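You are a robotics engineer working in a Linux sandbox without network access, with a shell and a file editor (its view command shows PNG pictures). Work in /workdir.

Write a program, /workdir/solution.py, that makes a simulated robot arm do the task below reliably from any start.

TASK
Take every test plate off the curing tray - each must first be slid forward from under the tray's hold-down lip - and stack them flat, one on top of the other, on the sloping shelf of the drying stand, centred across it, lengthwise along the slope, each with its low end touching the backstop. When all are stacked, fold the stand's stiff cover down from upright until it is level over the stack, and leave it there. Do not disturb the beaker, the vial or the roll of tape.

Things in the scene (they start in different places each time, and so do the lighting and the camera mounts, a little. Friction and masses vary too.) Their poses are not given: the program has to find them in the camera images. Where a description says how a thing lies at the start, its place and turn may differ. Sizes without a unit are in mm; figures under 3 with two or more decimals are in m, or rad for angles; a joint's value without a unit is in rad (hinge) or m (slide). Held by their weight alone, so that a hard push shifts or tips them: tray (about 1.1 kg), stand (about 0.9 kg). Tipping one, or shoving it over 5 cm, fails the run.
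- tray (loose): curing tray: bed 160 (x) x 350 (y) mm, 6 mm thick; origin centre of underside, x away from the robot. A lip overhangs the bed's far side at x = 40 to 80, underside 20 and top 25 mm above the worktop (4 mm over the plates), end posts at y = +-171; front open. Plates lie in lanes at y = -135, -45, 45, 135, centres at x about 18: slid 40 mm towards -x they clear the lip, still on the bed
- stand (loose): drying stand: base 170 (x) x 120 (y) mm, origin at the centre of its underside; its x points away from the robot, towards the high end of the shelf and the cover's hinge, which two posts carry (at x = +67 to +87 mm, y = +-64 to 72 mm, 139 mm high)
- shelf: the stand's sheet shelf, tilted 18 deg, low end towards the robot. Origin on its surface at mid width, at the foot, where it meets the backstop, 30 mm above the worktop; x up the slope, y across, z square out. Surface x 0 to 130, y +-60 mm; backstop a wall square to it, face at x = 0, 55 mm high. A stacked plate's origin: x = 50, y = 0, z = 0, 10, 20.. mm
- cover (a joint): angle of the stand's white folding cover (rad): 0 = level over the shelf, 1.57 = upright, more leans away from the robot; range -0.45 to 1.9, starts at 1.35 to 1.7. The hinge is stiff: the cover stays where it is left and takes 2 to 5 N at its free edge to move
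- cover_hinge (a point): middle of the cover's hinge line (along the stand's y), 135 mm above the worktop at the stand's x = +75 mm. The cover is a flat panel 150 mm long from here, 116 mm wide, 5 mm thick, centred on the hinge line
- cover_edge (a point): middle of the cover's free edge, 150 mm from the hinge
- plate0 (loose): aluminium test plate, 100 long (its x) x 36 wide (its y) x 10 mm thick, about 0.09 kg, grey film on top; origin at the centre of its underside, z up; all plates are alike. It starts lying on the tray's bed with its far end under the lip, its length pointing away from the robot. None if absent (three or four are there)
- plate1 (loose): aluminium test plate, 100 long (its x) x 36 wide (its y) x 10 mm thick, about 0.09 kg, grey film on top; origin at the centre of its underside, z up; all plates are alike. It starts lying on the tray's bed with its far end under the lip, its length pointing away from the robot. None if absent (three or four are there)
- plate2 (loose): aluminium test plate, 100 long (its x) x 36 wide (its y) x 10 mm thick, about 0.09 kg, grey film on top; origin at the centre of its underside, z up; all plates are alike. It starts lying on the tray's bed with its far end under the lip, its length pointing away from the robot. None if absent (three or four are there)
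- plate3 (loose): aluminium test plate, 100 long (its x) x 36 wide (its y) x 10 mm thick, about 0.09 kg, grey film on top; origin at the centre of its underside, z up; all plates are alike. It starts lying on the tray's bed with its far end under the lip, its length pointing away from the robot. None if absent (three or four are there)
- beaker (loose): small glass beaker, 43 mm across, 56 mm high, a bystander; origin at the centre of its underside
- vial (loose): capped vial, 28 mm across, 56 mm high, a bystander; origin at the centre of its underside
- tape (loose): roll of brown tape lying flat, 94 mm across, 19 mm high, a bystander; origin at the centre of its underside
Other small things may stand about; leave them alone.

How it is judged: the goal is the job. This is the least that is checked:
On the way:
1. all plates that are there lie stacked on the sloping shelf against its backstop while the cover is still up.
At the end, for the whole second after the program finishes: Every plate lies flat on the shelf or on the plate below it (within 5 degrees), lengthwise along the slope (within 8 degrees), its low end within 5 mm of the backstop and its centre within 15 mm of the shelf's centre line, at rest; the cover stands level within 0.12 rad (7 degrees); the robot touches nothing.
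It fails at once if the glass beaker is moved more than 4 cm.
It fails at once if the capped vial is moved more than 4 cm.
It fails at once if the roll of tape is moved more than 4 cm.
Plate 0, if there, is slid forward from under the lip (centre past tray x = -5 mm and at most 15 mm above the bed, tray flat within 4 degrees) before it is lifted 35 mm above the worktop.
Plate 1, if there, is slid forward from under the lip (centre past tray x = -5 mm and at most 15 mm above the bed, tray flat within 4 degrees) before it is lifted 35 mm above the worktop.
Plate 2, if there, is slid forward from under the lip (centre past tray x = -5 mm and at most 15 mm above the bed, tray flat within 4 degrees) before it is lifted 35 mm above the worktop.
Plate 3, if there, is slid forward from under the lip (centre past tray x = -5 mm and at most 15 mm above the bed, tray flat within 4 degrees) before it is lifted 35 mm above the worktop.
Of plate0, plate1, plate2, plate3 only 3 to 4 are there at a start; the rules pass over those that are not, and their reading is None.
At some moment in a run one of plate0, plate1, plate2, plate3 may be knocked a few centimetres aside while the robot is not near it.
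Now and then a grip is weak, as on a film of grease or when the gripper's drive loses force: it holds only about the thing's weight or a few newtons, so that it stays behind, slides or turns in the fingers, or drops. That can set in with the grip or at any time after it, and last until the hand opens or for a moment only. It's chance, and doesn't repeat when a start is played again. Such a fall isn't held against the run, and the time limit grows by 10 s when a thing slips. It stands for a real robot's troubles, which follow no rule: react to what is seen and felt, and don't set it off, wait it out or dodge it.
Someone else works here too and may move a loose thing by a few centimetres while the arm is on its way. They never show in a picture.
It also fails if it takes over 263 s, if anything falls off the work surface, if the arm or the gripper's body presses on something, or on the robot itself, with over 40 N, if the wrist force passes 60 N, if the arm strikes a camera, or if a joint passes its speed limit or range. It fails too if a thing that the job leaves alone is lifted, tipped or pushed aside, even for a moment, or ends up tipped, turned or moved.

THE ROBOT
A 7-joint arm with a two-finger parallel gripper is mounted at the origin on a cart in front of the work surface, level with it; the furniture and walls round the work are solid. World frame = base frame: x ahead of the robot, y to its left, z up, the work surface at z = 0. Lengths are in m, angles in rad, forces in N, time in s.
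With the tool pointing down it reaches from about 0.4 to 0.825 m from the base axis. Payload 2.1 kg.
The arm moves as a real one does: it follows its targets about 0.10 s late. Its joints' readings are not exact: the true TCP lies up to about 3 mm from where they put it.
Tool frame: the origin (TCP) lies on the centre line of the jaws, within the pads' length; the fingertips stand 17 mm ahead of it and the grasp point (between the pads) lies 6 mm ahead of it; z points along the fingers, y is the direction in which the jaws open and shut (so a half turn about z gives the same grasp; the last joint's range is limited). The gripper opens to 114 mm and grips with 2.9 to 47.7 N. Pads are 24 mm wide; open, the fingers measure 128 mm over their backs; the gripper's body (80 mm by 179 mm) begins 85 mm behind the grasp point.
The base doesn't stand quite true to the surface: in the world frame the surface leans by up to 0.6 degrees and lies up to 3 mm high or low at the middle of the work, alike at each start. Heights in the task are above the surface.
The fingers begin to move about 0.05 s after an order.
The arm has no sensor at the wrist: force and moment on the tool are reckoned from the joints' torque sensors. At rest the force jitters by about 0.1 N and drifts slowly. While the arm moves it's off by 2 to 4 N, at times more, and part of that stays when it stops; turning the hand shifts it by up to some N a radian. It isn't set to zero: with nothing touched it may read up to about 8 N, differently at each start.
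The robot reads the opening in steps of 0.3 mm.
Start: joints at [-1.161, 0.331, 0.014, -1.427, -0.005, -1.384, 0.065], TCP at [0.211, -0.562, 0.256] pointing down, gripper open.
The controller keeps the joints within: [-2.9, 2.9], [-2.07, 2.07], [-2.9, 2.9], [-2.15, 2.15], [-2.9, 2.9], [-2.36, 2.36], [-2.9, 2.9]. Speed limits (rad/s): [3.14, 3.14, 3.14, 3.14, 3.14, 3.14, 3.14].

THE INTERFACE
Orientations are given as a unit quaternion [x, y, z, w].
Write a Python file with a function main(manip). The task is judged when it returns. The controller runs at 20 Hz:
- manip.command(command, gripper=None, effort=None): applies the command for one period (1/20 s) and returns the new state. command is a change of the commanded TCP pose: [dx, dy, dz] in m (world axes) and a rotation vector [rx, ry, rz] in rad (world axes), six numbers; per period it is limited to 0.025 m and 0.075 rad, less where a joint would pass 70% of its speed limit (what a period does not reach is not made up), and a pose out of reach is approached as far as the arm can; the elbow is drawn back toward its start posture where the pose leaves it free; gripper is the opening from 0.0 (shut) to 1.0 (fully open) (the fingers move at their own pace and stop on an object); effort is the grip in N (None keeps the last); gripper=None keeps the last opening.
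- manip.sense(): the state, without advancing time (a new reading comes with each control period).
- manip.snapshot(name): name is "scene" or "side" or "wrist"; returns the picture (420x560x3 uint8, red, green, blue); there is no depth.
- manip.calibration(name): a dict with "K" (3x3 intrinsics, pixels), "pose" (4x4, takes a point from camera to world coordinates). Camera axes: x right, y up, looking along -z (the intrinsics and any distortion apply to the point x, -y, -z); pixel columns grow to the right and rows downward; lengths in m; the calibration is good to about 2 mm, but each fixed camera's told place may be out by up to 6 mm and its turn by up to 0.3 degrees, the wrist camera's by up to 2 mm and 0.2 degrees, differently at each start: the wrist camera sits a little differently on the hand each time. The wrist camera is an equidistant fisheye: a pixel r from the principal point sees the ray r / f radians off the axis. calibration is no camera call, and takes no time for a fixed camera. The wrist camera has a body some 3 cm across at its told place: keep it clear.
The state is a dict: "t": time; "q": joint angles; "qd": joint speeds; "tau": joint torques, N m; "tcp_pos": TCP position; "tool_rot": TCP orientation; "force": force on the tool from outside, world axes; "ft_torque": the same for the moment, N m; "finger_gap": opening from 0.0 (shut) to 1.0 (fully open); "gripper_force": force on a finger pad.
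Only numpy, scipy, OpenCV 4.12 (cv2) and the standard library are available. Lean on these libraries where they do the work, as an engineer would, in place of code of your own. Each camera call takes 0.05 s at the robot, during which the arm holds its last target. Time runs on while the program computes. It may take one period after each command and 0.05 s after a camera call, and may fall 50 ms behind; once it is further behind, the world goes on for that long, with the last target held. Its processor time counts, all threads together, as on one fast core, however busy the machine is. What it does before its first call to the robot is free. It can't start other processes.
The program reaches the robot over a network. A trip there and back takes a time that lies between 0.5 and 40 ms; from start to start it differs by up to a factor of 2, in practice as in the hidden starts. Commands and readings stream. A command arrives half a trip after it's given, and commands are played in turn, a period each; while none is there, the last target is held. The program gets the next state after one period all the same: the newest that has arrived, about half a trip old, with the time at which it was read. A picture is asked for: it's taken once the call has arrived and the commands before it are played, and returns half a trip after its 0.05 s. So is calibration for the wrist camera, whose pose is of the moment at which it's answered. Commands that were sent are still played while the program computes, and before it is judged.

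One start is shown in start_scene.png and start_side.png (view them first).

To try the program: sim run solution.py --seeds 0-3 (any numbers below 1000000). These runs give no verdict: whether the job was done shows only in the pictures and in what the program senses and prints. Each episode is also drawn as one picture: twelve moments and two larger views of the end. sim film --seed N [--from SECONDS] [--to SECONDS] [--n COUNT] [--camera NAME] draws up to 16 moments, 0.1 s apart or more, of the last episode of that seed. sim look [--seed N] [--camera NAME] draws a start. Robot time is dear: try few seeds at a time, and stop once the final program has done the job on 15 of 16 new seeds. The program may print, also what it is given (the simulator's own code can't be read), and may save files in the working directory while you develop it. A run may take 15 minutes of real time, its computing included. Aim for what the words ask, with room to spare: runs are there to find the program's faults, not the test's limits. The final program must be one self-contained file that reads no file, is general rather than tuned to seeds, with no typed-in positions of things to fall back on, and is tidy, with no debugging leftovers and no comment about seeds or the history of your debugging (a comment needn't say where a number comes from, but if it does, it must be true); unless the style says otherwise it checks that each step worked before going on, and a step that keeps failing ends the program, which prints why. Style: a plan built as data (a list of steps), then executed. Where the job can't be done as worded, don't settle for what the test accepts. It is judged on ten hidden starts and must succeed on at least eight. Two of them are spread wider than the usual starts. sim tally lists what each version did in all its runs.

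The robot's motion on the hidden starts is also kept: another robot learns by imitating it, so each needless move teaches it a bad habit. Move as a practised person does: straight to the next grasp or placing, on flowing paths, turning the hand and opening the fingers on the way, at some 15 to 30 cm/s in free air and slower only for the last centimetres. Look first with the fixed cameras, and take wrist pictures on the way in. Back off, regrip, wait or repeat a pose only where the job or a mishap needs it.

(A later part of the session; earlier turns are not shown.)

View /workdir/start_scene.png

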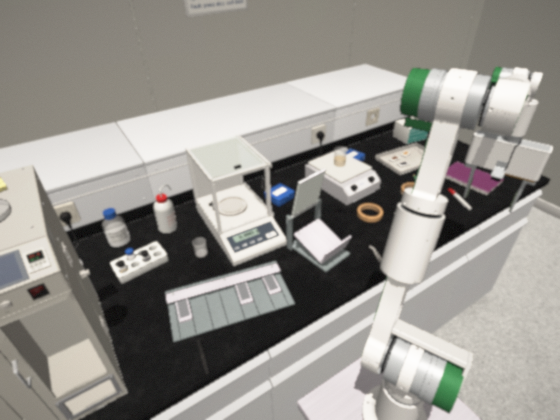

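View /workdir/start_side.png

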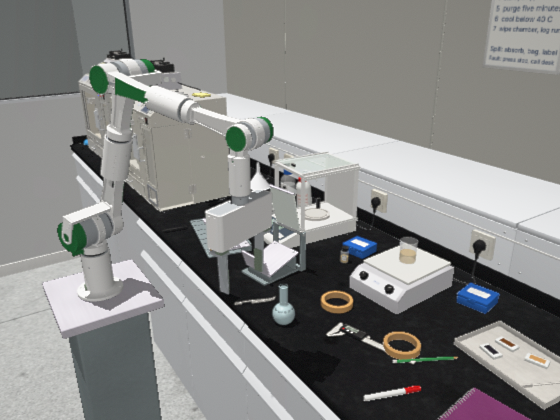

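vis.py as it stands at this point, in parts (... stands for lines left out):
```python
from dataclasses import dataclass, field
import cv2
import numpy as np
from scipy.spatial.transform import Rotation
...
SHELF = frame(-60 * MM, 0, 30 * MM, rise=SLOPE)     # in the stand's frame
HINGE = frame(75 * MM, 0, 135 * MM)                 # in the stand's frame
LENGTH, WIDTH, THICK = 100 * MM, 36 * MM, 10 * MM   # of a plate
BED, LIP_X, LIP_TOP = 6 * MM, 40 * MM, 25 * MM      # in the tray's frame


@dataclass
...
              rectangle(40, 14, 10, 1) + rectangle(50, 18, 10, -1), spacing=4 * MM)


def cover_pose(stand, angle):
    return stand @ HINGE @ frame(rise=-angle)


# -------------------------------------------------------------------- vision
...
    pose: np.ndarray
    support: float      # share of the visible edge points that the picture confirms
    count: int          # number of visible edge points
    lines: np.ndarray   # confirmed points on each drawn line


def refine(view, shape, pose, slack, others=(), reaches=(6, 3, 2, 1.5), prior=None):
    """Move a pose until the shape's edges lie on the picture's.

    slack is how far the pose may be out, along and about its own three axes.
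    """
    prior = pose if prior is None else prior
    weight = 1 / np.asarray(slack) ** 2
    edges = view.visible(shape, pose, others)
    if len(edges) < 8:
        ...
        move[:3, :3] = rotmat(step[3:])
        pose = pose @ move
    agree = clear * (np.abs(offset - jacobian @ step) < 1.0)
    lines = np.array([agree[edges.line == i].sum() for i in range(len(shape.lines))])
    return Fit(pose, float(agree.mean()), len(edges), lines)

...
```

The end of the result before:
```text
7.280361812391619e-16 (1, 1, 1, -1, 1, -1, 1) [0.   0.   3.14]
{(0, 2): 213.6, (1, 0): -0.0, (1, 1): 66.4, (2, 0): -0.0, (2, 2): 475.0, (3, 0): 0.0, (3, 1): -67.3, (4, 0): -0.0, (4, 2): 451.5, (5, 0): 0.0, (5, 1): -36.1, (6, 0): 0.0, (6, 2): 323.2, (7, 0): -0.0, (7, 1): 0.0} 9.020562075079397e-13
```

```bash
cd /workdir; cat > ex3.py <<'E'
import numpy as np, cv2, pickle, sys
sys.path.insert(0,'/workdir')
from vis import *
DOWN=np.diag([1.,-1,-1,1])
np.set_printoptions(precision=2,suppress=True,linewidth=200)
def main(m):
    def tool(s):
        T=np.eye(4);T[:3,:3]=Rotation.from_quat(s['tool_rot']).as_matrix();T[:3,3]=s['tcp_pos'];return T
    st=dict(T=tool(m.sense()));st['T'][:3,3]=[.211,-.562,.256]
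    def go(T,D,hold=0):
        T0=st['T'];N=int(D*20)
        for i in range(1,N+1+hold):
            u=min(1,i/N);u=u*u*(3-2*u);X=blend(T0,T,u)
            s=m.command(np.r_[X[:3,3]-st['T'][:3,3],turn_between(st['T'],X)]);st['T']=X
            if i>=N and (i-N)%6==0 or i==N//2: print(T[:3,3],i-N,(s['tcp_pos']-X[:3,3])*1000,np.degrees(turn_between(X,tool(s))),s['q'],s['force'].round(0))
    P=lambda x,y,z,t=0:frame(x,y,z,rise=t)@DOWN
    go(P(.45,.08,.15),3)
    go(P(.46,.16,.08,.314),1.2,12)
    go(P(.42,.16,.075,.314),.8,18)
    go(P(.40,0,.06,0),1.2,12)
    go(P(.38,0,.03,0),.6,12)
    go(P(.5,0.05,.1,0),1,12)
E
sim run ex3.py --seeds 0
```

```text
seed 0: ran (12.41 s)
  peaks (forces smoothed over 0.04 s; joint_speed as a share of its limit): {'wrist_N': 1.23, 'joint_speed': 0.6}
  printed:
    [0.45 0.08 0.15] -30 [-11.37 -32.01   5.8 ] [-0.22 -0.12 -3.52] [-0.77 -0.03  0.15 -1.96  0.   -1.21  0.04] [-4.  3. -3.]
    [0.45 0.08 0.15] 0 [-2.24 -1.03  0.24] [-0.09 -0.1  -0.24] [-0.1   0.06  0.38 -2.   -0.03 -1.08  0.3 ] [-8. -2. -4.]
    [0.46 0.16 0.08] -12 [ -1.05 -13.01   7.5 ] [-0.17  2.41 -0.56] [ 0.06  0.06  0.3  -2.08 -0.08 -0.89  0.41] [-9. -4. -5.]
    [0.46 0.16 0.08] 0 [-1.03 -0.48  1.87] [-0.16  0.56  0.  ] [ 0.81  0.17 -0.32 -2.14 -0.17 -0.58  0.63] [-8. -2. -5.]
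    [0.46 0.16 0.08] 6 [-0.2   0.5   0.11] [-0.07 -0.03 -0.11] [ 0.85  0.18 -0.36 -2.15 -0.17 -0.56  0.64] [-7. -3. -6.]
    [0.46 0.16 0.08] 12 [-0.34  0.2  -0.35] [-0.04 -0.04 -0.14] [ 0.85  0.18 -0.36 -2.15 -0.17 -0.56  0.64] [-8. -2. -6.]
    [0.42 0.16 0.07] -8 [ 7.13 -1.54  0.23] [-0.03 -0.01 -0.33] [ 1.04  0.21 -0.55 -2.15 -0.09 -0.55  0.6 ] [-7. -3. -5.]
    [0.42 0.16 0.07] 0 [ 1.29  0.38 -0.68] [-0.16  0.02  0.19] [ 1.43  0.32 -0.93 -2.15  0.17 -0.54  0.42] [-7. -2. -6.]
    [0.42 0.16 0.07] 6 [-0.19  0.23 -0.41] [-0.06 -0.07  0.01] [ 1.45  0.33 -0.96 -2.15  0.2  -0.54  0.4 ] [-6. -2. -6.]
    [0.42 0.16 0.07] 12 [-0.17  0.14 -0.39] [-0.03 -0.07 -0.1 ] [ 1.45  0.33 -0.96 -2.15  0.2  -0.54  0.4 ] [-6. -2. -7.]
    [0.42 0.16 0.07] 18 [-0.25  0.19 -0.4 ] [-0.02 -0.06 -0.12] [ 1.45  0.33 -0.96 -2.15  0.2  -0.54  0.41] [-6. -1. -6.]
    [0.4  0.   0.06] -12 [-0.7  17.01 -0.99] [-0.32 -1.92 -0.38] [ 1.2   0.29 -0.88 -2.14  0.24 -0.65  0.19] [-8.  1. -4.]
    [0.4  0.   0.06] 0 [-2.31  0.94 -1.07] [-0.16 -0.38 -0.41] [ 0.81  0.34 -0.8  -2.06  0.32 -0.85 -0.17] [-7. -0. -4.]
    [0.4  0.   0.06] 6 [-0.1  -0.18 -0.68] [-0.09 -0.17 -0.13] [ 0.8   0.35 -0.79 -2.06  0.32 -0.86 -0.18] [-8. -2. -3.]
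    [0.4  0.   0.06] 12 [-0.19  0.62 -0.5 ] [-0.07 -0.09 -0.03] [ 0.8   0.35 -0.79 -2.06  0.32 -0.86 -0.18] [-8. -2. -3.]
    [0.38 0.   0.03] -6 [6.33 1.66 7.34] [-0.05 -0.24  0.08] [ 0.8   0.35 -0.79 -2.07  0.33 -0.84 -0.19] [-7. -3. -3.]
    [0.38 0.   0.03] 0 [1.26 0.6  1.77] [-0.04  0.01 -0.09] [ 0.8   0.37 -0.78 -2.12  0.37 -0.79 -0.22] [-8. -2. -3.]
    [0.38 0.   0.03] 6 [ 0.11  0.19 -0.55] [-0.06 -0.1  -0.12] [ 0.8   0.38 -0.79 -2.12  0.38 -0.78 -0.22] [-9. -3. -2.]
    [0.38 0.   0.03] 12 [ 0.61  0.02 -0.46] [-0.1  -0.21 -0.12] [ 0.8   0.38 -0.79 -2.12  0.38 -0.78 -0.22] [-9. -2. -3.]
    [0.5  0.05 0.1 ] -10 [-19.33  -8.24 -10.68] [-0.06  0.14 -0.39] [ 0.8   0.41 -0.78 -2.01  0.37 -0.87 -0.18] [-10.  -3.  -6.]
    [0.5  0.05 0.1 ] 0 [-3.8  -1.13 -3.05] [-0.13 -0.23 -0.2 ] [ 0.72  0.45 -0.69 -1.8   0.33 -1.01 -0.09] [-9. -1. -4.]
    [0.5  0.05 0.1 ] 6 [ 0.88  0.38 -0.41] [-0.14 -0.1  -0.13] [ 0.68  0.43 -0.63 -1.79  0.29 -1.01 -0.06] [-9. -2. -3.]
    [0.5  0.05 0.1 ] 12 [ 0.27  0.15 -0.16] [-0.07 -0.1  -0.14] [ 0.64  0.41 -0.58 -1.8   0.26 -1.01 -0.04] [-9. -2. -4.]
seed 0 drawn, picture: /workdir/pics/film_15_0.png
1 run
```

```bash
cd /workdir; python3 - <<'E'
s=open('vis.py').read()
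s=s.replace('''from dataclasses import dataclass, field
import cv2''','''"""Stack the test plates from the curing tray on the drying stand, then fold its cover level.

Things are found by fitting their known edges to pictures: roughly with the scene camera,
then finely with the wrist camera on each way in. The job is a list of steps. Each step checks
its result; after a mishap the plates are looked for again and the list is rebuilt.
"""
import itertools
from collections import Counter, deque
from dataclasses import dataclass, field
from typing import Callable, NamedTuple

import cv2''')
s=s.replace("MM = 1e-3\n",'''MM = 1e-3
PERIOD = 0.05
FREE, NEAR, SLOW, CREEP = 0.27, 0.12, 0.045, 0.015  # speeds, m/s
TURN_RATE = 0.9                                     # rad/s
GRIP, LIGHT_GRIP = 30.0, 4.0                        # N
TRIES = 5                                           # mishaps allowed per plate, and for the cover


class Mishap(Exception):
    """A step did not work."""
''')
s=s.replace('''    lines: np.ndarray   # confirmed points on each drawn line
''','''    lines: np.ndarray   # that share for each line, 0 where the line is hidden
''')
s=s.replace("agree[edges.line == i].sum() for i","agree[edges.line == i].sum() / max(4, (edges.line == i).sum()) for i")
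s=s.replace(", reaches=(6, 3, 2, 1.5), prior=None):",", reaches=(4, 3, 2, 1.5)):").replace("    prior = pose if prior is None else prior\n","    prior = pose\n")
s=s.replace('''BED, LIP_X, LIP_TOP = 6 * MM, 40 * MM, 25 * MM      # in the tray's frame
''','''BED, LIP_X = 6 * MM, 40 * MM                        # in the tray's frame
LANES = [frame(18 * MM, y * MM, BED) for y in (-135, -45, 45, 135)]
COVER_LENGTH = 150 * MM
''')
s=s.replace('''

def cover_pose''','''PLATE_CORNERS = np.array(list(itertools.product((-LENGTH / 2, LENGTH / 2), (-WIDTH / 2, WIDTH / 2), (0.0,))))
LIP_POSTS = [box((40, 80), (167, 175), (0, 20)), box((40, 80), (-175, -167), (0, 20))]


def cover_pose''')
s+='''

def span(half, step):
    return np.arange(-round(half / step), round(half / step) + 1) * step


def steadied(pose, level):
    """The pose, keeping its place and heading, laid into the plane of another."""
    local = inv(level) @ pose
    return level @ frame(local[0, 3], local[1, 3], yaw=yaw_of(local))


def find_anywhere(view, shape):
    """The best fit of a thing standing on the worktop within the arm's reach."""
    fits = []
    for side in (-0.25, 0.25):
        centre = frame(0.6, side)
        for pose in search(view, view.visible(shape, centre), centre, span(0.25, 6 * MM),
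                           span(0.26, 6 * MM), span(0.66, 0.06), keep=4):
            fits.append(refine(view, shape, pose, (0.02, 0.02, 0.001, 0.002, 0.002, 0.1), reaches=(3, 2, 1.5)))
    return max(fits, key=lambda fit: fit.support)


def follow_fixture(view, shape, pose, others):
    """Where the tray or stand is now, moved or not; None if the picture does not tell."""
    slack = (0.01, 0.01, 0.003, 0.004, 0.004, 0.05)
    edges = view.visible(shape, pose, others)
    if len(edges) < 40:
        return None
    fit = refine(view, shape, pose, slack, others)
    for start in search(view, edges, pose, span(0.064, 4 * MM), span(0.064, 4 * MM), span(0.28, 0.04), keep=2):
        moved = refine(view, shape, start, slack, others)
        if moved.support > fit.support + 0.05 and moved.count >= 40:
            fit = moved
    return fit.pose if fit.support > 0.45 else None


def is_plate(fit):
    """Both sides of the film and at least one of its ends were seen."""
    return fit.count >= 30 and fit.lines[:2].min() > 0.55 and fit.lines[2:4].max() > 0.55 and fit.support > 0.45


def plate_score(fit):
    return fit.lines[:4].mean() + fit.support


FLAT = (0.01, 0.01, 0.3 * MM, 0.002, 0.002, 0.1)    # slack of a plate on a known surface
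UNKNOWN = (0.02, 0.02, 0.02, 0.25, 0.25, 0.2)       # and of one that may lie anyhow


def plates_near(view, pose, reach, turn, slack, others, keep=1):
    """Fits of the plates that lie about a pose, best first."""
    edges = view.visible(PLATE, pose, others) if turn < 1 else edges_from(PLATE, (0, 0, 1))
    if len(edges) < 30:
        return []
    step = 2 * MM if max(reach) < 0.02 else 3 * MM
    starts = search(view, edges, pose, span(reach[0], step), span(reach[1], step), span(turn, 0.07), keep, 8 * MM)
    fits = [refine(view, PLATE, start, slack, others) for start in starts]
    if slack is UNKNOWN:
        fits = [refine(view, PLATE, fit.pose, slack, others) for fit in fits]
    return sorted(filter(is_plate, fits), key=plate_score, reverse=True)


def in_sight(view, pose, others):
    """Whether enough of a plate at this pose would show to recognise it."""
    counts = np.bincount(view.visible(PLATE, pose, others).line, minlength=8)
    return counts[:2].min() >= 9 and counts[2:4].max() >= 5


def cover_angle(view, stand, angles):
    """The cover's likeliest angle among the given ones, refined; None if it does not show."""
    fits = [refine(view, COVER, cover_pose(stand, angle), (1e-3, 1e-3, 1e-3, 1e-3, 0.1, 1e-3), reaches=(4, 2, 1.5))
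            for angle in angles]
    fit = max(fits, key=lambda fit: fit.support * fit.count)
    if fit.support < 0.45 or fit.count < 12:
        return None
    local = inv(stand) @ fit.pose
    return np.arctan2(-local[2, 0], local[0, 0])


# ----------------------------------------------------------------------- arm

# The hand's frame lies between the fingertips, x towards the wrist camera, z up the fingers.
HAND = frame(z=17 * MM) @ np.diag([1.0, -1.0, -1.0, 1.0])    # in the tool's frame
FULL_OPENING, PAD_HALF = 114 * MM, 12 * MM
SHOULDER, WRIST = np.array([0, 0, 0.214]), np.array([0, 0, 0.340])  # in the world's and the hand's frame
FOLDED = 0.45       # shoulder-to-wrist distance below which the elbow must swing aside


class Way(NamedTuple):
    """A pose on a path, the speed to it, and what to do in passing it."""
    pose: np.ndarray
    speed: float
    look: Callable = None
    opening: float = None


class Arm:
    def __init__(self, manip):
        self.manip = manip
        wrist = manip.calibration("wrist")
        self.state = manip.sense()
        self.intrinsics, self.mount = wrist["K"], inv(self.pose) @ wrist["pose"]
        self.goal = self.pose
        self.drift = np.zeros(6)    # of the controller's target from the goal
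        self.goals = deque([(self.state["t"], self.goal)], maxlen=8)
        self.forces = deque([self.state["force"]], maxlen=8)
        self.opening, self.effort = FULL_OPENING, GRIP

    @property
    def pose(self):
        tool = frame(*self.state["tcp_pos"])
        tool[:3, :3] = Rotation.from_quat(self.state["tool_rot"]).as_matrix()
        return tool @ HAND

    @property
    def gap(self):
        return self.state["finger_gap"] * FULL_OPENING

    @property
    def felt(self):
        """The force on the hand beyond its recent level."""
        return self.state["force"] - np.mean(list(self.forces)[:5], axis=0)

    def send(self, goal, correction=0.0):
        """One control period towards a hand pose."""
        old, new = self.goal @ inv(HAND), goal @ inv(HAND)
        change = np.r_[new[:3, 3] - old[:3, 3], turn_between(old, new)] - correction
        self.state = self.manip.command(change, gripper=self.opening / FULL_OPENING, effort=self.effort)
        self.goal = goal
        self.goals.append((self.state["t"], goal))
        self.forces.append(self.state["force"])

    def hold(self, periods):
        for _ in range(periods):
            self.send(self.goal)

    def astray(self):
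        """How far the hand is off its goal, beyond what its lateness explains."""
        if len(self.goals) < 5:
            return np.zeros(6)
        pose = self.pose
        trail = np.array([np.r_[pose[:3, 3] - goal[:3, 3], turn_between(goal, pose)] for _, goal in self.goals])
        times = [t for t, _ in self.goals]
        lates = self.state["t"] - np.linspace(0.07, 0.14, 8)
        errors = np.array([np.interp(lates, times, column) for column in trail.T]).T
        return errors[np.linalg.norm(errors * (1, 1, 1, 0.1, 0.1, 0.1), axis=1).argmin()]

    def follow(self, route, until=None, blur=7):
        """Flow along the Ways that route() gives, asking for them anew after each look.

        The corners are rounded over blur periods. Returns True if until() ended the move early.
        """
        start, ways = self.goal, route()

        def coordinates(ways):
            return np.array([np.r_[pose[:3, 3], turn_between(start, pose)] for pose in [start] + [w.pose for w in ways]])

        points = wanted = coordinates(ways)
        legs = np.diff(points, axis=0)
        durations = np.maximum(np.linalg.norm(legs[:, :3], axis=1) / [w.speed for w in ways],
                               np.linalg.norm(legs[:, 3:], axis=1) / TURN_RATE) + 1e-4
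        knots = np.r_[0, np.cumsum(durations)]
        window = np.hanning(blur + 2)[1:-1]
        delays = np.arange(blur) * PERIOD
        end = knots[-1] + delays[-1]
        clock, passed = 0.0, 0
        while clock < end or np.abs(wanted - points)[-1, :3].max() > 0.3 * MM:
            change = wanted - points
            shift = np.linalg.norm(change[passed + 1 - len(points):, :3], axis=1).max()
            points = points + change * min(0.4, 7 * MM / (shift + 1e-9))
            urgent = end - clock < 1.2
            clock += PERIOD * (np.clip(1.3 - shift / 0.015, 0.2, 1) if urgent else 1)
            here = [np.average(np.interp(clock - delays, knots, column), weights=window) for column in points.T]
            goal = frame(*here[:3])
            goal[:3, :3] = rotmat(here[3:]) @ start[:3, :3]
            in_free_air = ways[min(passed, len(ways) - 1)].speed >= NEAR
            self.send(goal, 0.1 * self.astray() if in_free_air else 0.0)
            if until and until():
                self.send(self.pose)
                return True
            if np.linalg.norm(self.felt) > 18:
                self.send(self.pose)
                raise Mishap("the hand met something on its way")
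            while passed < len(ways) and clock >= knots[passed + 1] + delays[-1] / 2:
                way = ways[passed]
                passed += 1
                if way.opening is not None:
                    self.opening = way.opening
                if way.look:
                    way.look()
                    ways = route()
                    wanted = coordinates(ways)
        return False

    def move(self, *ways, **options):
        return self.follow(lambda: ways, **options)

    def set_fingers(self, opening):
        """Move the fingers until they arrive or stop on something."""
        self.opening = opening
        for period in range(25):
            gap = self.gap
            self.hold(1)
            if abs(self.gap - opening) < 4 * MM or (period >= 3 and abs(self.gap - gap) < 0.4 * MM):
                return

    def fixed_view(self, name):
        calibration = self.manip.calibration(name)
        return View(self.manip.snapshot(name), calibration["K"], calibration["pose"])

    def wrist_view(self):
        """A wrist picture, and the hand's pose at the start of the period that it takes."""
        before, t = self.pose, self.state["t"]
        image = self.manip.snapshot("wrist")
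        self.state = self.manip.sense()
        self.goals.append((self.state["t"], self.goal))
        hand = blend(before, self.pose, max(0.0, 1 - PERIOD / max(self.state["t"] - t, PERIOD)))
        half = self.gap / 2 / MM
        parts = [box((-40, 40), (-90, 90), (130, 220))]
        for side in (-1, 1):
            parts += [box((-12, 12), sorted((side * half, side * (half + 8))), (0, 60)),
                      box((-15, 15), sorted((side * (half + 2), side * (half + 14))), (60, 130))]
        return View(image, self.intrinsics, hand @ self.mount, True, placed(hand, parts)), hand

    def spheres(self, opening, held=None):
        """Rows of (x, y, z, radius) that enclose the hand and a held plate, with a margin."""
        finger = opening / 2 / MM + 3.5
        rows = [(x, y, z, 8) for x in (-9, 0, 9) for y in (-finger, finger) for z in (8, 18, 30, 45, 60, 75)]
        rows += [(x, y, z, 25) for x in (-25, 25) for y in range(-75, 76, 30) for z in (113, 150)]
        rows += [(*self.mount[:3, 3] / MM, 31)]
        if held is not None:
            rows += [(*apply(held, (x * MM, y * MM, 5 * MM)) / MM, 5) for x in range(-50, 51, 10) for y in (-18, 18)]
        return np.array(rows) * MM


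def intrusion(poses, spheres, solids):
    """How deep the spheres reach into the solids, for each pose; negative if they stay clear."""
    poses = np.array(poses)
    points = np.einsum("nij,kj->nki", poses[:, :3, :3], spheres[:, :3]) + poses[:, None, :3, 3]
    depth = np.full(len(poses), -np.inf)
    for centre, half in solids:
        outside = np.abs(apply(inv(centre), points)) - half
        gap = np.linalg.norm(np.maximum(outside, 0), axis=2) + np.minimum(outside.max(2), 0)
        depth = np.maximum(depth, (spheres[:, 3] - gap).max(1))
    return depth


def stretch(hand):
    """Distance from the shoulder to the wrist."""
    return np.linalg.norm(apply(hand, WRIST) - SHOULDER)


# --------------------------------------------------------------------- world

@dataclass(eq=False)
class Plate:
    """A plate that is still to be stacked."""
    pose: np.ndarray
    flat: bool = True       # it lies flat on the tray's bed
    certain: bool = True    # it has been seen from close by


def seat(level):
    """A stacked plate's pose in the shelf's frame."""
    return frame(LENGTH / 2, 0, level * THICK)


def facing(pose, direction):
    """The plate's pose, turned half round if its x axis points against the direction."""
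    return pose if pose[:3, 0] @ direction >= 0 else pose @ frame(yaw=np.pi)


class World:
    """What is known of the tray, the stand and the plates."""

    def __init__(self, view):
        self.tray, self.stand = (self._find(view, *thing) for thing in (("tray", TRAY), ("stand", STAND)))
        self.cover = cover_angle(view, self.stand, np.arange(1.3, 1.8, 0.05))
        if self.cover is None:
            raise Mishap("the scene camera does not show the cover upright")
        lip = placed(self.tray, TRAY.solids)
        support = np.array([max(refine(view, PLATE, self.tray @ lane @ frame(x), FLAT, lip, (2, 1.5, 1.5)).support
                                for x in span(6 * MM, 3 * MM)) for lane in LANES])
        taken = support >= min(0.55, np.sort(support)[1])   # three plates at least are there
        self.loose = [Plate(self.tray @ lane, certain=False) for lane, there in zip(LANES, taken) if there]
        self.unchecked = [lane for lane, there in zip(LANES, taken) if not there]
        self.stacked = 0
        self.held = None    # pose of the gripped plate in the hand's frame

    @staticmethod
    def _find(view, name, shape):
        fit = find_anywhere(view, shape)
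        if fit.support < 0.4:
            raise Mishap(f"the scene camera does not show the {name}")
        return fit.pose

    @property
    def shelf(self):
        return self.stand @ SHELF

    def on_tray(self, pose):
        return (np.abs(apply(inv(self.tray), pose[:3, 3])) < (0.1, 0.19, 0.04)).all()

    def on_stand(self, pose):
        x, y, z = apply(inv(self.shelf), pose[:3, 3])
        return -0.01 < x < 0.14 and abs(y) < 0.075 and z > -0.01

    def stand_solids(self):
        return placed(self.stand, STAND.solids) + placed(cover_pose(self.stand, self.cover), COVER.solids)

    def fixtures(self):
        return self.stand_solids() + placed(self.tray, TRAY.solids + LIP_POSTS)

    def obstacles(self, but=None):
        """Everything known that the hand can strike."""
        plates = [p.pose for p in self.loose if p is not but] + [self.shelf @ seat(i) for i in range(self.stacked)]
        worktop = box((-600, 600), (-600, 600), (-100, 0), self.tray)
        return self.fixtures() + [worktop] + [solid for pose in plates for solid in placed(pose, PLATE.solids)]

    def see_tray(self, view, others=()):
        pose = follow_fixture(view, TRAY, self.tray, self.stand_solids() + list(others))
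        if pose is not None:
            for plate in self.loose:
                if self.on_tray(plate.pose):
                    plate.pose = pose @ inv(self.tray) @ plate.pose
            self.tray = pose
        return pose is not None

    def see_stand(self, view, others=()):
        pose = follow_fixture(view, STAND, self.stand, others)
        if pose is not None:
            for plate in self.loose:
                if self.on_stand(plate.pose):
                    plate.pose = pose @ inv(self.stand) @ plate.pose
            self.stand = pose
        return pose is not None

    def see_cover(self, view, reach):
        angle = cover_angle(view, self.stand, self.cover + span(reach, 0.05))
        if angle is not None:
            self.cover = angle
        return angle is not None

    def is_new(self, pose, but=None):
        return all(distance(pose, plate.pose) > 20 * MM for plate in self.loose if plate is not but)

    def see_plate(self, view, plate):
        """Update a loose plate's pose. False if it should show but does not, there or near."""
        others = self.fixtures()
        if not in_sight(view, plate.pose, others):
            return True
        pose = steadied(plate.pose, self.tray @ frame(z=BED)) if plate.flat else plate.pose
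        slack = FLAT if plate.flat else UNKNOWN
        fits = plates_near(view, pose, (0.012, 0.008), 0.14, slack, others)
        if not fits:
            fits = [fit for fit in plates_near(view, pose, (0.066, 0.066), 0.91, UNKNOWN, others, keep=4)
                    if self.is_new(fit.pose, plate)]
        if fits:
            plate.pose, plate.flat = self.settled(view, fits[0])
            plate.certain = True
        return bool(fits)

    def settled(self, view, fit):
        """A fitted plate's pose, and whether it lies flat on the bed; level surfaces steady the fit."""
        for height in ((BED, 0.0) if self.on_tray(fit.pose) else (0.0,)):
            level = self.tray @ frame(z=height)
            local = inv(level) @ fit.pose
            if tilt_of(local) < 0.15 and abs(local[2, 3]) < 8 * MM:
                flat = refine(view, PLATE, steadied(fit.pose, level), FLAT, self.fixtures())
                if plate_score(flat) > plate_score(fit) - 0.1:
                    return flat.pose, height == BED
        return fit.pose, False

    def see_loose(self, view):
        """Update the loose plates; returns those that have gone from where they were."""
        gone = [plate for plate in self.loose if not self.see_plate(view, plate)]
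        self.loose = [plate for plate in self.loose if plate.certain or plate not in gone]
        others, unchecked = self.fixtures(), []
        for lane in self.unchecked:
            if in_sight(view, self.tray @ lane, others):
                fits = plates_near(view, self.tray @ lane, (0.012, 0.008), 0.14, FLAT, others)
                self.loose += [Plate(fit.pose) for fit in fits if self.is_new(fit.pose)]
            else:
                unchecked.append(lane)
        self.unchecked = unchecked
        return gone

    def seating(self, pose):
        """The level of a plate on the shelf, and whether it lies there as it should."""
        local = inv(self.shelf) @ facing(pose, self.shelf[:3, 0])
        x, y, z = local[:3, 3]
        return max(0, round(z / THICK)), (abs(x - LENGTH / 2) < 2.5 * MM and abs(y) < 8 * MM
                                          and abs(yaw_of(local)) < 0.07 and tilt_of(local) < 0.07)

    def stack_is_neat(self, view, others=()):
        """Whether the top plate is seated; None if it cannot be seen from here."""
        others = self.stand_solids() + list(others)
        pose = self.shelf @ seat(self.stacked - 1)
        if not in_sight(view, pose, others):
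            return None
        fits = plates_near(view, pose, (0.008, 0.012), 0.14, (0.01, 0.01, 0.002, 0.01, 0.02, 0.1), others)
        return bool(fits) and self.seating(fits[0].pose) == (self.stacked - 1, True)

    def recount(self, view, hand, lost):
        """Look for the lost plates, and at the stack. True if every plate is accounted for."""
        lost = set(lost) | {plate for plate in self.see_loose(view) if plate.certain}
        known = [plate for plate in self.loose if plate not in lost]
        others = self.fixtures()
        ground = steadied(frame(*hand[:2, 3]), self.tray @ frame(z=BED / 2))
        fits = plates_near(view, ground, (0.13, 0.22), np.pi / 2, UNKNOWN, others, keep=10)
        for level in range(self.stacked + 1):
            fits += plates_near(view, self.shelf @ seat(level), (0.04, 0.07), np.pi / 2, UNKNOWN, others, keep=3)
        found = []
        for fit in sorted(fits, key=plate_score, reverse=True):
            if all(distance(fit.pose, other.pose) > 15 * MM for other in known + found):
                found.append(fit)
        on_shelf = [(*self.seating(fit.pose), fit) for fit in found if self.on_stand(fit.pose)]
        neat = [(level + 1, fit) for level, seated, fit in on_shelf if seated]
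        strays = [fit for fit in found if all(fit is not top for _, top in neat)]
        unplaced = len(lost) + self.stacked
        stacked = max(count for count, _ in neat) if neat else min(self.stacked, max(0, unplaced - len(strays)))
        if not 0 <= unplaced - stacked <= len(strays):
            return False
        if stacked and not on_shelf and in_sight(view, self.shelf @ seat(stacked - 1), others):
            return False
        self.loose = known + [Plate(*self.settled(view, fit)) for fit in strays[:unplaced - stacked]]
        self.stacked = stacked
        return True


# --------------------------------------------------------------------- steps

class Job:
    """The steps of the task."""

    HOVER = 68 * MM     # height over the shelf that clears the backstop
    OPEN = 58 * MM

    def __init__(self, manip):
        self.arm = Arm(manip)
        self.world = World(self.arm.fixed_view("scene"))
        self.picked_at = None   # hand pose at which the held plate left its support
        self.folded = False

    # Paths.

    def way_out(self):
        """The pose, above the present one, from which the hand is free to travel."""
        hand, world = self.arm.goal, self.world
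        if world.on_stand(hand):
            height = apply(inv(world.shelf), hand[:3, 3])[2]
            return frame(*world.shelf[:3, 2] * max(0.0, self.HOVER - height)) @ hand
        return frame(z=max(0.0, 40 * MM - apply(inv(world.tray), hand[:3, 3])[2])) @ hand

    def way_between(self, start, end, but=None):
        """A pose half way along an arc that keeps the hand clear of the stand."""
        spheres = self.arm.spheres(self.OPEN, self.world.held) + (0, 0, 0, 4 * MM)
        obstacles = self.world.obstacles(but)
        middle = blend(start, end, 0.5)
        if start[2, 3] < 0.15:
            middle[2, 3] += 0.7 * (max(start[2, 3], end[2, 3]) - middle[2, 3])
        options = []
        for back, up in ((0, 0), (0, 0.02), (0.025, 0.02), (0.05, 0.04), (0.08, 0.07), (0.1, 0.12)):
            via = frame(*-back * self.world.stand[:2, 0], up) @ middle
            path = [blend(a, b, share) for a, b in ((start, via), (end, via)) for share in (0.15, 0.3, 0.5, 0.7, 1)]
            options.append((intrusion(path, spheres, obstacles).max(), via))
            if options[-1][0] <= 0:
                break
        return min(options, key=lambda option: option[0])[1]

    def lean(self):
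        """How far to lean the hand away from the robot on a plate, to reach a near stand with ease."""
        camera, stand = self.arm.spheres(WIDTH)[-1:], self.world.stand_solids()
        best = 0.0
        for lean in np.arange(0, 0.21, 0.02):
            hand = self.world.shelf @ frame(4 * MM) @ seat(self.world.stacked) @ frame(rise=-lean)
            if intrusion([hand], camera, stand)[0] > -3 * MM:
                break
            best = lean
            if stretch(hand) > FOLDED:
                break
        return best

    def grasp_on(self, plate):
        """The hand pose and opening that take a plate nearest its middle with the fingers clear."""
        outward = np.r_[plate.pose[:2, 3], 0] / np.linalg.norm(plate.pose[:2, 3])
        pose = facing(plate.pose, outward)
        obstacles = self.world.obstacles(plate)
        usual = self.lean()
        options = []
        for opening, narrow in ((self.OPEN, 0), (48 * MM, 6), (42 * MM, 16)):
            choices = list(itertools.product((0, -4, -8, -14, 14, -22, 22, -32, 32), (0, 2.5), (usual, -0.25), (0, np.pi)))
            choices = [c for c in choices if c[3] == 0 or pose[:3, 0] @ outward < 0.6]
            hands = [pose @ frame(yaw=flip) @ frame(x * MM, 0, (2.5 + up) * MM + PAD_HALF * np.sin(abs(lean)), rise=-lean)
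                     for x, up, lean, flip in choices]
            depths = intrusion(hands, self.arm.spheres(opening), obstacles)
            options += [(narrow + abs(x) + 4 * up + 15 * (lean != usual) + flip + 20 * max(0, depth / MM), hand, opening)
                        for (x, up, lean, flip), hand, depth in zip(choices, hands, depths)]
            if min(option[0] for option in options) < 6:
                break
        return min(options, key=lambda option: option[0])[1:]

    # Looks.

    def look_at_plates(self, plate):
        view, _ = self.arm.wrist_view()
        if self.world.on_stand(plate.pose):
            self.world.see_stand(view)
        else:
            self.world.see_tray(view)
        if plate in self.world.see_loose(view):
            raise Mishap("the plate is not where it was")

    def see_held(self, view, hand):
        """Measure the gripped plate in the hand; returns how far it has slid and turned there."""
        world = self.world
        fits = plates_near(view, hand @ world.held, (0.016, 0.004), 0.0, (0.01, 0.003, 0.005, 0.01, 0.15, 0.02), ())
        if not fits:
            raise Mishap("the plate has slipped in the fingers")
        change = inv(world.held) @ inv(hand) @ fits[0].pose
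        world.held = world.held @ change
        return np.linalg.norm(change[:3, 3]), tilt_of(change)

    def look_at_stand(self):
        """With a plate in hand: the stand, the stack on it and the plate."""
        world = self.world
        view, hand = self.arm.wrist_view()
        self.see_held(view, hand)
        held = placed(hand @ world.held, PLATE.solids)
        world.see_stand(view, held)
        if world.stacked and world.stack_is_neat(view, held) is False:
            raise Mishap("the stack has been disturbed")
        laying = world.shelf @ seat(world.stacked) @ inv(world.held)
        if tilt_of(world.held) > 0.3 or intrusion([laying], self.arm.spheres(WIDTH)[-1:], world.stand_solids())[0] > 5 * MM:
            raise Mishap("the plate sits too far askew in the fingers to be laid")

    # Steps for a plate.

    def reach(self, plate):
        """Bring the open fingers down on either side of a plate."""
        arm, start = self.arm, self.way_out()
        grasp = None

        def look():
            self.look_at_plates(plate)

        def route():
            nonlocal grasp
            grasp, arm.opening = self.grasp_on(plate)
            above = grasp @ frame(z=55 * MM)
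            ways = [Way(above, FREE, look), Way(grasp @ frame(z=12 * MM), NEAR), Way(grasp, SLOW)]
            if np.linalg.norm((start - first)[:2, 3]) < 0.06:
                return ways
            if start[2, 3] > 0.2:
                overview = frame(*-0.04 * grasp[:2, 0], 0.08) @ above
                return [Way(self.way_between(start, overview, plate), FREE), Way(overview, FREE, look)] + ways
            return [Way(start, 0.18), Way(self.way_between(start, above, plate), FREE, look)] + ways

        first = plate.pose
        if arm.follow(route, until=lambda: arm.state["gripper_force"] > 1.5 and arm.felt[2] > 1.5):
            if apply(inv(grasp), arm.pose[:3, 3])[2] > 4 * MM:
                raise Mishap("a finger landed on something")
            arm.move(Way(arm.goal @ frame(z=2.5 * MM), SLOW), blur=3)

    def grip(self, plate):
        arm = self.arm
        arm.effort = GRIP
        arm.set_fingers(0.0)
        if abs(arm.gap - WIDTH) > 3 * MM:
            raise Mishap(f"the fingers closed to {arm.gap / MM:.0f} mm, not on a plate's width")
        local = inv(arm.pose) @ facing(plate.pose, arm.pose[:3, 0])
        self.world.held = frame(local[0, 3], 0, local[2, 3], rise=np.arcsin(local[2, 0]))

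    def slide_out(self, plate):
        """Draw the plate along the bed until it is clear of the lip."""
        arm, world = self.arm, self.world

        def margin(hand):
            local = inv(world.tray) @ hand @ world.held
            return min(LIP_X - apply(local, PLATE_CORNERS)[:, 0].max(), -10 * MM - local[0, 3])

        under_lip = world.on_tray(plate.pose) and apply(inv(world.tray), plate.pose[:3, 3])[2] < BED + THICK / 2
        if under_lip and margin(arm.pose) < 8 * MM:
            shift = world.tray[:3, :3] @ (margin(arm.pose) - 12 * MM, 0, 0.5 * MM)
            arm.move(Way(frame(*shift) @ arm.goal, 0.09), blur=5)
            view, hand = arm.wrist_view()
            slid, _ = self.see_held(view, hand)
            plate.pose = hand @ world.held
            if slid > 7 * MM or margin(hand) < 2 * MM:
                raise Mishap("the plate stayed behind on the bed")
        self.picked_at = arm.goal

    def lay(self, plate):
        """Carry the plate over the backstop and lower it on to the stack."""
        arm, world = self.arm, self.world
        start, nearby = self.way_out(), world.on_stand(plate.pose)

        def over_seat(gap, height):
            return world.shelf @ frame(gap, 0, height) @ seat(world.stacked) @ inv(world.held)

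        def height():
            return (inv(world.shelf @ seat(world.stacked)) @ arm.pose @ world.held)[2, 3]

        def route():
            hover = over_seat(6 * MM, self.HOVER - world.stacked * THICK)
            ways = [Way(over_seat(3 * MM, 4 * MM), NEAR), Way(over_seat(2 * MM, -2.5 * MM), CREEP)]
            if nearby:
                return [Way(start, NEAR), Way(hover, NEAR, self.look_at_stand)] + ways
            return [Way(start, 0.15), Way(self.way_between(start, hover, plate), FREE, self.look_at_stand),
                    Way(hover, 0.22, self.look_at_stand)] + ways

        def landed():
            if arm.gap < WIDTH - 4 * MM:
                plate.pose = arm.pose
                world.held = None
                arm.send(arm.pose)
                raise Mishap("the plate fell from the fingers")
            return world.on_stand(arm.pose) and arm.felt @ world.shelf[:3, 2] > (3 if height() < 3 * MM else 9)

        arm.follow(route, until=landed)
        if height() > 6 * MM:
            raise Mishap("the plate met something above its place")

    def push_home(self, plate):
        """Slide the plate down the slope on to the backstop, let go and see that it is seated."""
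        arm, world = self.arm, self.world
        gap = (inv(world.shelf) @ arm.pose @ world.held)[0, 3] - LENGTH / 2
        arm.move(Way(frame(*-(gap + 1.5 * MM) * world.shelf[:3, 0]) @ arm.goal, CREEP), blur=2)
        arm.hold(2)
        arm.set_fingers(self.OPEN)
        plate.pose, plate.flat, world.held = world.shelf @ seat(world.stacked), False, None
        view, _ = arm.wrist_view()
        world.see_stand(view)
        world.stacked += 1
        if not world.stack_is_neat(view):
            world.stacked -= 1
            raise Mishap("the plate is not seated against the backstop")
        world.loose.remove(plate)

    # Steps after a mishap.

    def let_go(self, plate):
        """Open the hand; a plate that is in the air is first set down where it was picked up."""
        arm, world = self.arm, self.world
        if world.held is not None and self.picked_at is not None and arm.gap > WIDTH - 4 * MM:
            start, above = self.way_out(), frame(z=0.06) @ self.picked_at
            world.held, place = None, self.picked_at
            arm.move(Way(start, NEAR), Way(self.way_between(start, above, plate), FREE), Way(above, 0.2))
            arm.effort = LIGHT_GRIP     # lets a turned plate swing flat as it lands
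            arm.move(Way(frame(z=3 * MM) @ place, SLOW), until=lambda: arm.felt[2] > 8)
        world.held = self.picked_at = None
        arm.set_fingers(max(self.OPEN, arm.gap))

    def search_for(self, plate):
        """Account for every plate, going to a better viewpoint only if that is needed."""
        arm, world = self.arm, self.world
        lost = [plate] if plate in world.loose else []
        here = frame(*arm.goal[:2, 3], 0.17, yaw_of(world.stand), SLOPE)
        for viewpoint in (None, frame(*-0.05 * world.stand[:2, 0]) @ here, world.shelf @ frame(0.04, 0, 0.13),
                          world.stand @ frame(-0.08, 0.12, 0.17, rise=SLOPE),
                          world.stand @ frame(-0.08, -0.12, 0.17, rise=SLOPE), world.tray @ frame(-0.03, 0, 0.17)):
            if viewpoint is not None:
                if intrusion([viewpoint], arm.spheres(self.OPEN), world.obstacles())[0] > 0:
                    continue
                start = self.way_out()
                arm.move(Way(start, NEAR), Way(self.way_between(start, viewpoint), FREE), Way(viewpoint, FREE))
            view, hand = arm.wrist_view()
            world.see_tray(view)
            world.see_stand(view)
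            if world.recount(view, hand, lost):
                return
        raise Mishap("a plate cannot be found")

    # Steps for the cover.

    def on_cover(self, angle, off=0.0):
        """The hand pose that puts the fingertips on the cover's back, near its free edge.

        The hand leans over the edge, so its push also holds the stand down.
        """
        touch = cover_pose(np.eye(4), angle) @ frame(18 * MM - COVER_LENGTH, 0, 2.5 * MM + off)
        return self.world.stand @ frame(*touch[:3, 3], rise=0.1 + 0.25 * max(angle, 0)) @ frame(PAD_HALF)

    def fold(self, _):
        """Reach over the cover's free edge and sweep it down until it is level."""
        arm, world = self.arm, self.world
        start, upright = self.way_out(), world.cover > 1.0

        def look():
            view, _ = arm.wrist_view()
            world.see_stand(view)
            world.see_cover(view, 0.1)
            if world.stack_is_neat(view) is False:
                raise Mishap("the stack has been disturbed")

        def route():
            first = world.cover + 0.17
            ways = [Way(self.on_cover(angle), 0.14) for angle in np.linspace(first, 0.1, 12)]
            ways += [Way(self.on_cover(0.0), SLOW)]
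            if not upright:
                return ways
            edge = apply(cover_pose(np.eye(4), world.cover), (-COVER_LENGTH, 0, 0))
            before, over = (world.stand @ frame(edge[0] + x, 0, edge[2] + z, rise=0.45)
                            for x, z in ((-0.06, -0.01), (-0.015, 0.03)))
            behind = frame(z=0.04) @ self.on_cover(first, 4 * MM)
            return [Way(start, 0.18, opening=40 * MM), Way(before, FREE, look), Way(over, 0.2), Way(behind, 0.2)] + ways

        arm.follow(route)

    def withdraw(self, _):
        """Lift the hand off the cover and see that it stays level."""
        arm, world = self.arm, self.world
        arm.hold(2)
        arm.move(Way(frame(*-0.01 * world.stand[:2, 0], 0.06) @ arm.goal, 0.15))
        view, _ = arm.wrist_view()
        world.cover = 0.0
        world.see_stand(view, placed(cover_pose(world.stand, 0.0), COVER.solids))
        if not world.see_cover(view, 0.3):
            world.cover = np.pi / 2
            raise Mishap("the cover has not come down")
        if abs(world.cover) > 0.07:
            raise Mishap(f"the cover is {world.cover:.2f} rad off level")
        self.folded = True


# ---------------------------------------------------------------------- plan

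class Step(NamedTuple):
    action: Callable
    plate: Plate = None


def make_plan(job):
    """The steps that remain. Plates nearest the stand go first, so that none is carried over another."""
    world = job.world
    plates = sorted(world.loose, key=lambda plate: (-plate.pose[2, 3] if world.on_stand(plate.pose)
                                                    else distance(plate.pose, world.stand)))
    per_plate = (job.reach, job.grip, job.slide_out, job.lay, job.push_home)
    return [Step(action, plate) for plate in plates for action in per_plate] + [Step(job.fold), Step(job.withdraw)]


def recovery_plan(job, step):
    if step.action == job.withdraw:
        return []
    return [Step(job.let_go, step.plate), Step(job.search_for, step.plate)]


def main(manip):
    try:
        job = Job(manip)
    except Mishap as mishap:
        print(f"Stopped: {mishap}.")
        return
    world, mishaps, plan = job.world, Counter(), []
    while not job.folded:
        if not plan or (plan[0].action == job.fold and world.loose):
            plan = make_plan(job)
        step = plan.pop(0)
        try:
            step.action(step.plate)
        except Mishap as mishap:
            print(f"{job.arm.state['t']:.1f} s, {step.action.__name__}: {mishap}.")
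            mishaps[world.stacked] += 1
            if mishaps[world.stacked] > TRIES:
                print(f"Stopped with {world.stacked} plates stacked: the next step keeps failing.")
                return
            plan = recovery_plan(job, step)
    print(f"Done: {world.stacked} plates stacked, cover at {world.cover:.2f} rad.")
'''
s=s.replace("        self.drift = np.zeros(6)    # of the controller's target from the goal\n","")
open('solution.py','w').write(s)
E
cat > dev.py <<'E'
import sys,os,pickle,time,traceback,numpy as np
sys.path.insert(0,'/workdir');sys.dont_write_bytecode=True
import solution as S
from scipy.spatial.transform import Rotation
np.set_printoptions(precision=1,suppress=True,linewidth=200)
def show(T): return np.r_[T[:3,3]*1000,np.degrees(Rotation.from_matrix(T[:3,:3]).as_euler('xyz'))]
def main(m):
    R=dict(views=[],ticks=[],log=[]);J={}
    def now(): return J['arm'].state['t'] if 'arm' in J else 0
    def L(*a): R['log'].append('%.2f '%now()+' '.join(str(x) for x in a))
    def wrap(o,n,post,pre=None):
        f=getattr(o,n)
        def g(*a,**k):
            if pre:pre(*a,**k)
            t=time.process_time();r=f(*a,**k);post(r,time.process_time()-t,*a,**k);return r
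        g.__name__=n;setattr(o,n,g)
    wrap(S.Arm,'__init__',lambda r,dt,s,m:J.update(arm=s))
    def vi(r,dt,s,im,K,pose,fe=False,bl=()):
        w=J.get('w');R['views'].append(dict(t=now(),a=(im,K,pose,fe,bl),hand=J['arm'].pose,w=pickle.dumps(w.__dict__) if w else None));L('view',len(R['views'])-1)
    wrap(S.View,'__init__',vi)
    def wi(r,dt,s,v): J['w']=s;L('world',show(s.tray),show(s.stand),round(s.cover,3),len(s.loose),round(dt,2))
    wrap(S.World,'__init__',wi)
    wrap(S.Arm,'send',lambda r,dt,s,*a,**k:R['ticks'].append((s.state,s.goal,s.pose)))
    wrap(S.World,'see_tray',lambda r,dt,s,*a:L('  tray',r,show(s.tray),int(dt*1e3)))
    wrap(S.World,'see_stand',lambda r,dt,s,*a:L('  stand',r,show(s.stand),int(dt*1e3)))
    wrap(S.World,'see_cover',lambda r,dt,s,*a:L('  cover',r,round(s.cover,3),int(dt*1e3)))
    wrap(S.World,'see_plate',lambda r,dt,s,v,p:L('  plate',r,p.flat,show(S.inv(s.tray)@p.pose),int(dt*1e3)))
    wrap(S.World,'seating',lambda r,dt,s,p:L('  seating',r,show(S.inv(s.shelf)@p)))
    wrap(S.World,'stack_is_neat',lambda r,dt,s,*a:L('  neat',r,int(dt*1e3)))
    wrap(S.World,'recount',lambda r,dt,s,*a:L('  recount',r,s.stacked,[show(p.pose) for p in s.loose],int(dt*1e3)))
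    wrap(S.Job,'see_held',lambda r,dt,s,*a:L('  held',show(s.world.held),int(dt*1e3)))
    wrap(S.Job,'grasp_on',lambda r,dt,s,p:L('  grasp',show(S.inv(p.pose)@r[0]),r[1],int(dt*1e3)))
    def post(n):
        def f(r,dt,s,p):
            if n=='grip':L('  gripped',show(s.world.held))
            if n=='lay':L('  landed',show(S.inv(s.world.shelf)@s.arm.pose@s.world.held),s.arm.felt)
        return f
    for n in 'reach grip slide_out lay push_home let_go search_for fold withdraw'.split():
        wrap(S.Job,n,post(n),lambda s,p,n=n:L(n.upper()))
    S.print=lambda *a:(L('##',*a),print(*a))
    try: S.main(m)
    except Exception: traceback.print_exc(file=sys.stdout)
    finally:
        k='r%d'%os.getpid();print(k);pickle.dump(R,open('/workdir/d/%s.pkl'%k,'wb'));open('/workdir/d/%s.txt'%k,'w').write('\n'.join(R['log'])+'\n')
E
cat > t1.py <<'E'
import pickle,glob,numpy as np,time
from solution import *
for f in sorted(glob.glob('d/cap_*'),key=lambda f:int(f.split('_')[1])):
    d=pickle.load(open(f,'rb'));v=View(d['scene'],d['scene_c']['K'],d['scene_c']['pose']);t=time.time()
    w=World(v);lip=placed(w.tray,TRAY.solids)
    print(len(w.loose),round(w.cover,2),np.round([max(refine(v, PLATE, w.tray @ lane @ frame(x), FLAT, lip, (2, 1.5, 1.5)).support for x in span(6 * MM, 3 * MM)) for lane in LANES],2),round(time.time()-t,2),np.round([refine(v, COVER, cover_pose(w.stand, a), (1e-3, 1e-3, 1e-3, 1e-3, 0.1, 1e-3), reaches=(4, 2, 1.5)).support for a in np.arange(1.3,1.8,.05)],2))
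E
python3 t1.py; sim run dev.py --seeds 0; cat $(ls -t d/r*.txt|head -1)
```

```text
3 1.49 [0.73 0.74 0.75 0.36] 0.54 [0.58 0.58 0.58 0.65 0.67 0.65 0.65 0.25 0.26 0.28]
3 1.38 [0.4  0.62 0.22 0.76] 0.49 [0.66 0.69 0.67 0.69 0.39 0.38 0.36 0.32 0.33 0.35]
3 1.48 [0.77 0.8  0.38 0.52] 0.48 [0.69 0.69 0.69 0.74 0.74 0.72 0.72 0.74 0.19 0.21]
3 1.35 [0.56 0.21 0.65 0.64] 0.46 [0.62 0.63 0.57 0.56 0.58 0.4  0.44 0.44 0.44 0.41]
3 1.61 [0.57 0.21 0.62 0.74] 0.44 [0.55 0.61 0.93 0.93 0.93 0.93 0.99 0.99 0.99 0.78]
3 1.44 [0.66 0.69 0.66 0.39] 0.46 [0.56 0.58 0.74 0.74 0.74 0.74 0.22 0.25 0.16 0.16]
3 1.48 [0.56 0.62 0.24 0.63] 0.46 [0.44 0.47 0.71 0.71 0.71 0.7  0.69 0.7  0.52 0.49]
4 1.46 [0.65 0.62 0.6  0.77] 0.47 [0.51 0.51 0.51 0.68 0.68 0.67 0.33 0.33 0.33 0.34]
4 1.49 [0.62 0.79 0.75 0.8 ] 0.52 [0.54 0.54 0.53 0.69 0.69 0.69 0.7  0.21 0.19 0.16]
4 1.43 [0.74 0.73 0.8  0.79] 0.5 [0.61 0.63 0.65 0.65 0.65 0.63 0.63 0.63 0.58 0.15]
4 1.31 [0.57 0.59 0.6  0.68] 0.46 [0.76 0.76 0.71 0.73 0.52 0.53 0.49 0.47 0.48 0.47]
4 1.37 [0.64 0.64 0.71 0.82] 0.46 [0.58 0.52 0.57 0.55 0.55 0.55 0.52 0.1  0.15 0.13]
seed 0: ran (30.01 s, 0.69 s of it while the program computed)
  peaks (forces smoothed over 0.04 s; joint_speed as a share of its limit): {'wrist_N': 17.39, 'joint_speed': 0.43}
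  printed:
    Done: 3 plates stacked, cover at -0.00 rad.
    r1410
seed 0 drawn, picture: /workdir/pics/film_16_0.png
1 run
0.01 view 0
0.01 world [533.8 179.5   0.2   0.   -0.   -9. ] [ 538.  -179.7    0.1   -0.     0.     1.5] 1.487 3 0.44
0.01 REACH
0.01   grasp [0.  0.  2.5 0.  0.  0. ] 0.058 4
3.23 view 1
3.23   tray True [537.8 182.    0.6   0.1  -0.1  -7.9] 31
3.23   plate True True [  21.5 -132.7    6.    -0.    -0.     1.8] 7
3.23   plate True True [ 14.1 -43.4   6.   -0.   -0.    1.7] 8
3.23   plate True True [18.1 43.4  6.  -0.  -0.  -2.1] 7
3.23   grasp [-0.   0.   2.5  0.   0.   0. ] 0.058 4
3.71 view 2
3.71   tray True [536.6 181.7  -1.2   0.2   0.   -7.8] 28
3.71   plate True True [  21.5 -132.6    6.     0.    -0.     1.4] 8
3.71   plate True True [ 14.4 -42.5   6.   -0.   -0.    1.6] 7
3.71   plate True True [18.3 44.9  6.   0.  -0.  -2.1] 8
3.71   grasp [0.  0.  2.5 0.  0.  0. ] 0.058 4
4.52 GRIP
4.87   gripped [ 2.9  0.  -1.3  0.  -0.3  0. ]
4.87 SLIDE_OUT
5.62 view 3
5.62   held [ 3.7 -1.2 -0.6 -0.1  0.4 -0. ] 7
5.62 LAY
6.53 view 4
6.53   held [ 4.1 -1.   0.  -0.  -0.6  0. ] 7
6.53   stand True [ 549.5 -182.8   -1.    -0.     0.1    0.2] 24
7.15 view 5
7.15   held [ 4.  -1.1 -0.2  0.  -0.3 -0.2] 7
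7.15   stand True [ 549.3 -184.6   -2.2    0.     0.1   -0. ] 23
7.95   landed [52.1 -0.2  0.4  0.   0.1 -0.2] [-6.1  2.2 14.5]
7.95 PUSH_HOME
8.67 view 6
8.67   stand True [ 549.5 -183.    -1.7    0.     0.     0.4] 23
8.67   seating (0, np.True_) [49.4 -1.8  0.1  0.   0.3  0. ]
8.67   neat True 8
8.67 REACH
8.67   grasp [-0.   0.   2.5  0.   0.   0. ] 0.058 3
9.88 view 7
9.88   tray True [537.  184.1  -0.3   0.2   0.1  -7.9] 27
9.88   plate True True [ 14.1 -43.4   6.   -0.   -0.    1.6] 12
9.88   plate True True [18.1 43.5  6.   0.  -0.  -2.1] 7
9.88   grasp [0.  0.  2.5 0.  0.  0. ] 0.058 3
10.61 view 8
10.61   tray True [537.9 184.4  -1.9   0.3   0.2  -7.8] 31
10.61   plate True True [ 14.1 -43.4   6.   -0.   -0.    1.6] 0
10.61   plate True True [18.3 43.1  6.  -0.  -0.  -2.2] 7
10.61   grasp [-0.   0.   2.5  0.   0.   0. ] 0.058 4
11.46 GRIP
11.81   gripped [-0.2  0.  -3.4  0.   0.1  0. ]
11.81 SLIDE_OUT
12.53 view 9
12.53   held [ 0.5 -1.3 -1.6 -0.   0.2  0.2] 8
12.53 LAY
13.64 view 10
13.64   held [ 0.7 -1.1 -1.   0.  -0.1  0. ] 10
13.64   stand True [ 550.3 -185.    -0.     0.1    0.1   -0. ] 23
13.64   seating (0, np.True_) [50.3 -1.1 -0.4 -0.1 -0.7  0.5]
13.64   neat True 8
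14.41 view 11
14.41   held [ 0.5 -1.1 -1.4  0.   0.3 -0. ] 7
14.41   stand True [ 550.9 -184.7   -0.5    0.1   -0.    -0.5] 23
14.41   neat None 0
15.26   landed [52.4 -0.4  7.7 -0.  -0.  -0.2] [-1.4 -0.3  3.2]
15.26 PUSH_HOME
16.02 view 12
16.02   stand True [ 550.5 -183.2   -1.4    0.1   -0.    -0.2] 26
16.02   seating (1, np.True_) [48.6 -1.1 10.1  0.   0.5  0.8]
16.02   neat True 3
16.02 REACH
16.02   grasp [-0.   0.   2.5  0.   0.   0. ] 0.058 4
17.32 view 13
17.32   tray True [536.8 181.5  -0.7   0.3   0.2  -7.8] 20
17.32   plate True True [18.1 44.5  6.  -0.  -0.  -1.8] 7
17.32   grasp [-0.   0.   2.5  0.   0.   0. ] 0.058 0
18.18 view 14
18.18   tray True [537.8 181.8  -0.8   0.3   0.2  -7.8] 28
18.18   plate True True [18.2 43.2  6.  -0.  -0.  -1.9] 7
18.18   grasp [-0.  -0.   2.5  0.   0.   0. ] 0.058 4
18.93 GRIP
19.28   gripped [ 0.1  0.  -1.5  0.  -0.2  0. ]
19.28 SLIDE_OUT
20.04 view 15
20.04   held [ 0.3 -1.1 -1.4  0.1  0.4  0.1] 8
20.04 LAY
21.25 view 16
21.25   held [ 0.5 -1.1 -1.2  0.1 -0.1  0.1] 7
21.25   stand True [ 550.5 -182.5   -0.1    0.1   -0.1   -0.1] 19
21.25   neat None 0
22.26 view 17
22.26   held [ 0.4 -1.1 -1.5  0.1  0.2  0. ] 7
22.26   stand True [ 550.8 -183.    -0.8    0.1   -0.1   -0.3] 19
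22.26   neat None 0
22.96   landed [53.8  0.6 18.9  0.  -0.1 -0.4] [-3.9  2.3 10.3]
22.96 PUSH_HOME
23.82 view 18
23.82   stand True [ 551.8 -183.3   -0.9    0.1   -0.2   -0.4] 27
23.82   seating (2, np.True_) [47.9 -0.1 19.9  0.   0.5  0.1]
23.82   neat True 3
23.82 FOLD
24.94 view 19
24.94   stand True [ 550.7 -184.1    0.7    0.1   -0.2    0.2] 23
24.94   cover True 1.484 8
24.94   seating (2, np.True_) [49.7  0.2 19.2  0.  -0.1 -0.2]
24.94   neat True 3
27.74 WITHDRAW
28.66 view 20
28.66   stand False [ 550.7 -184.1    0.7    0.1   -0.2    0.2] 0
28.66   cover True -0.004 19
28.66 ## Done: 3 plates stacked, cover at -0.00 rad.
```

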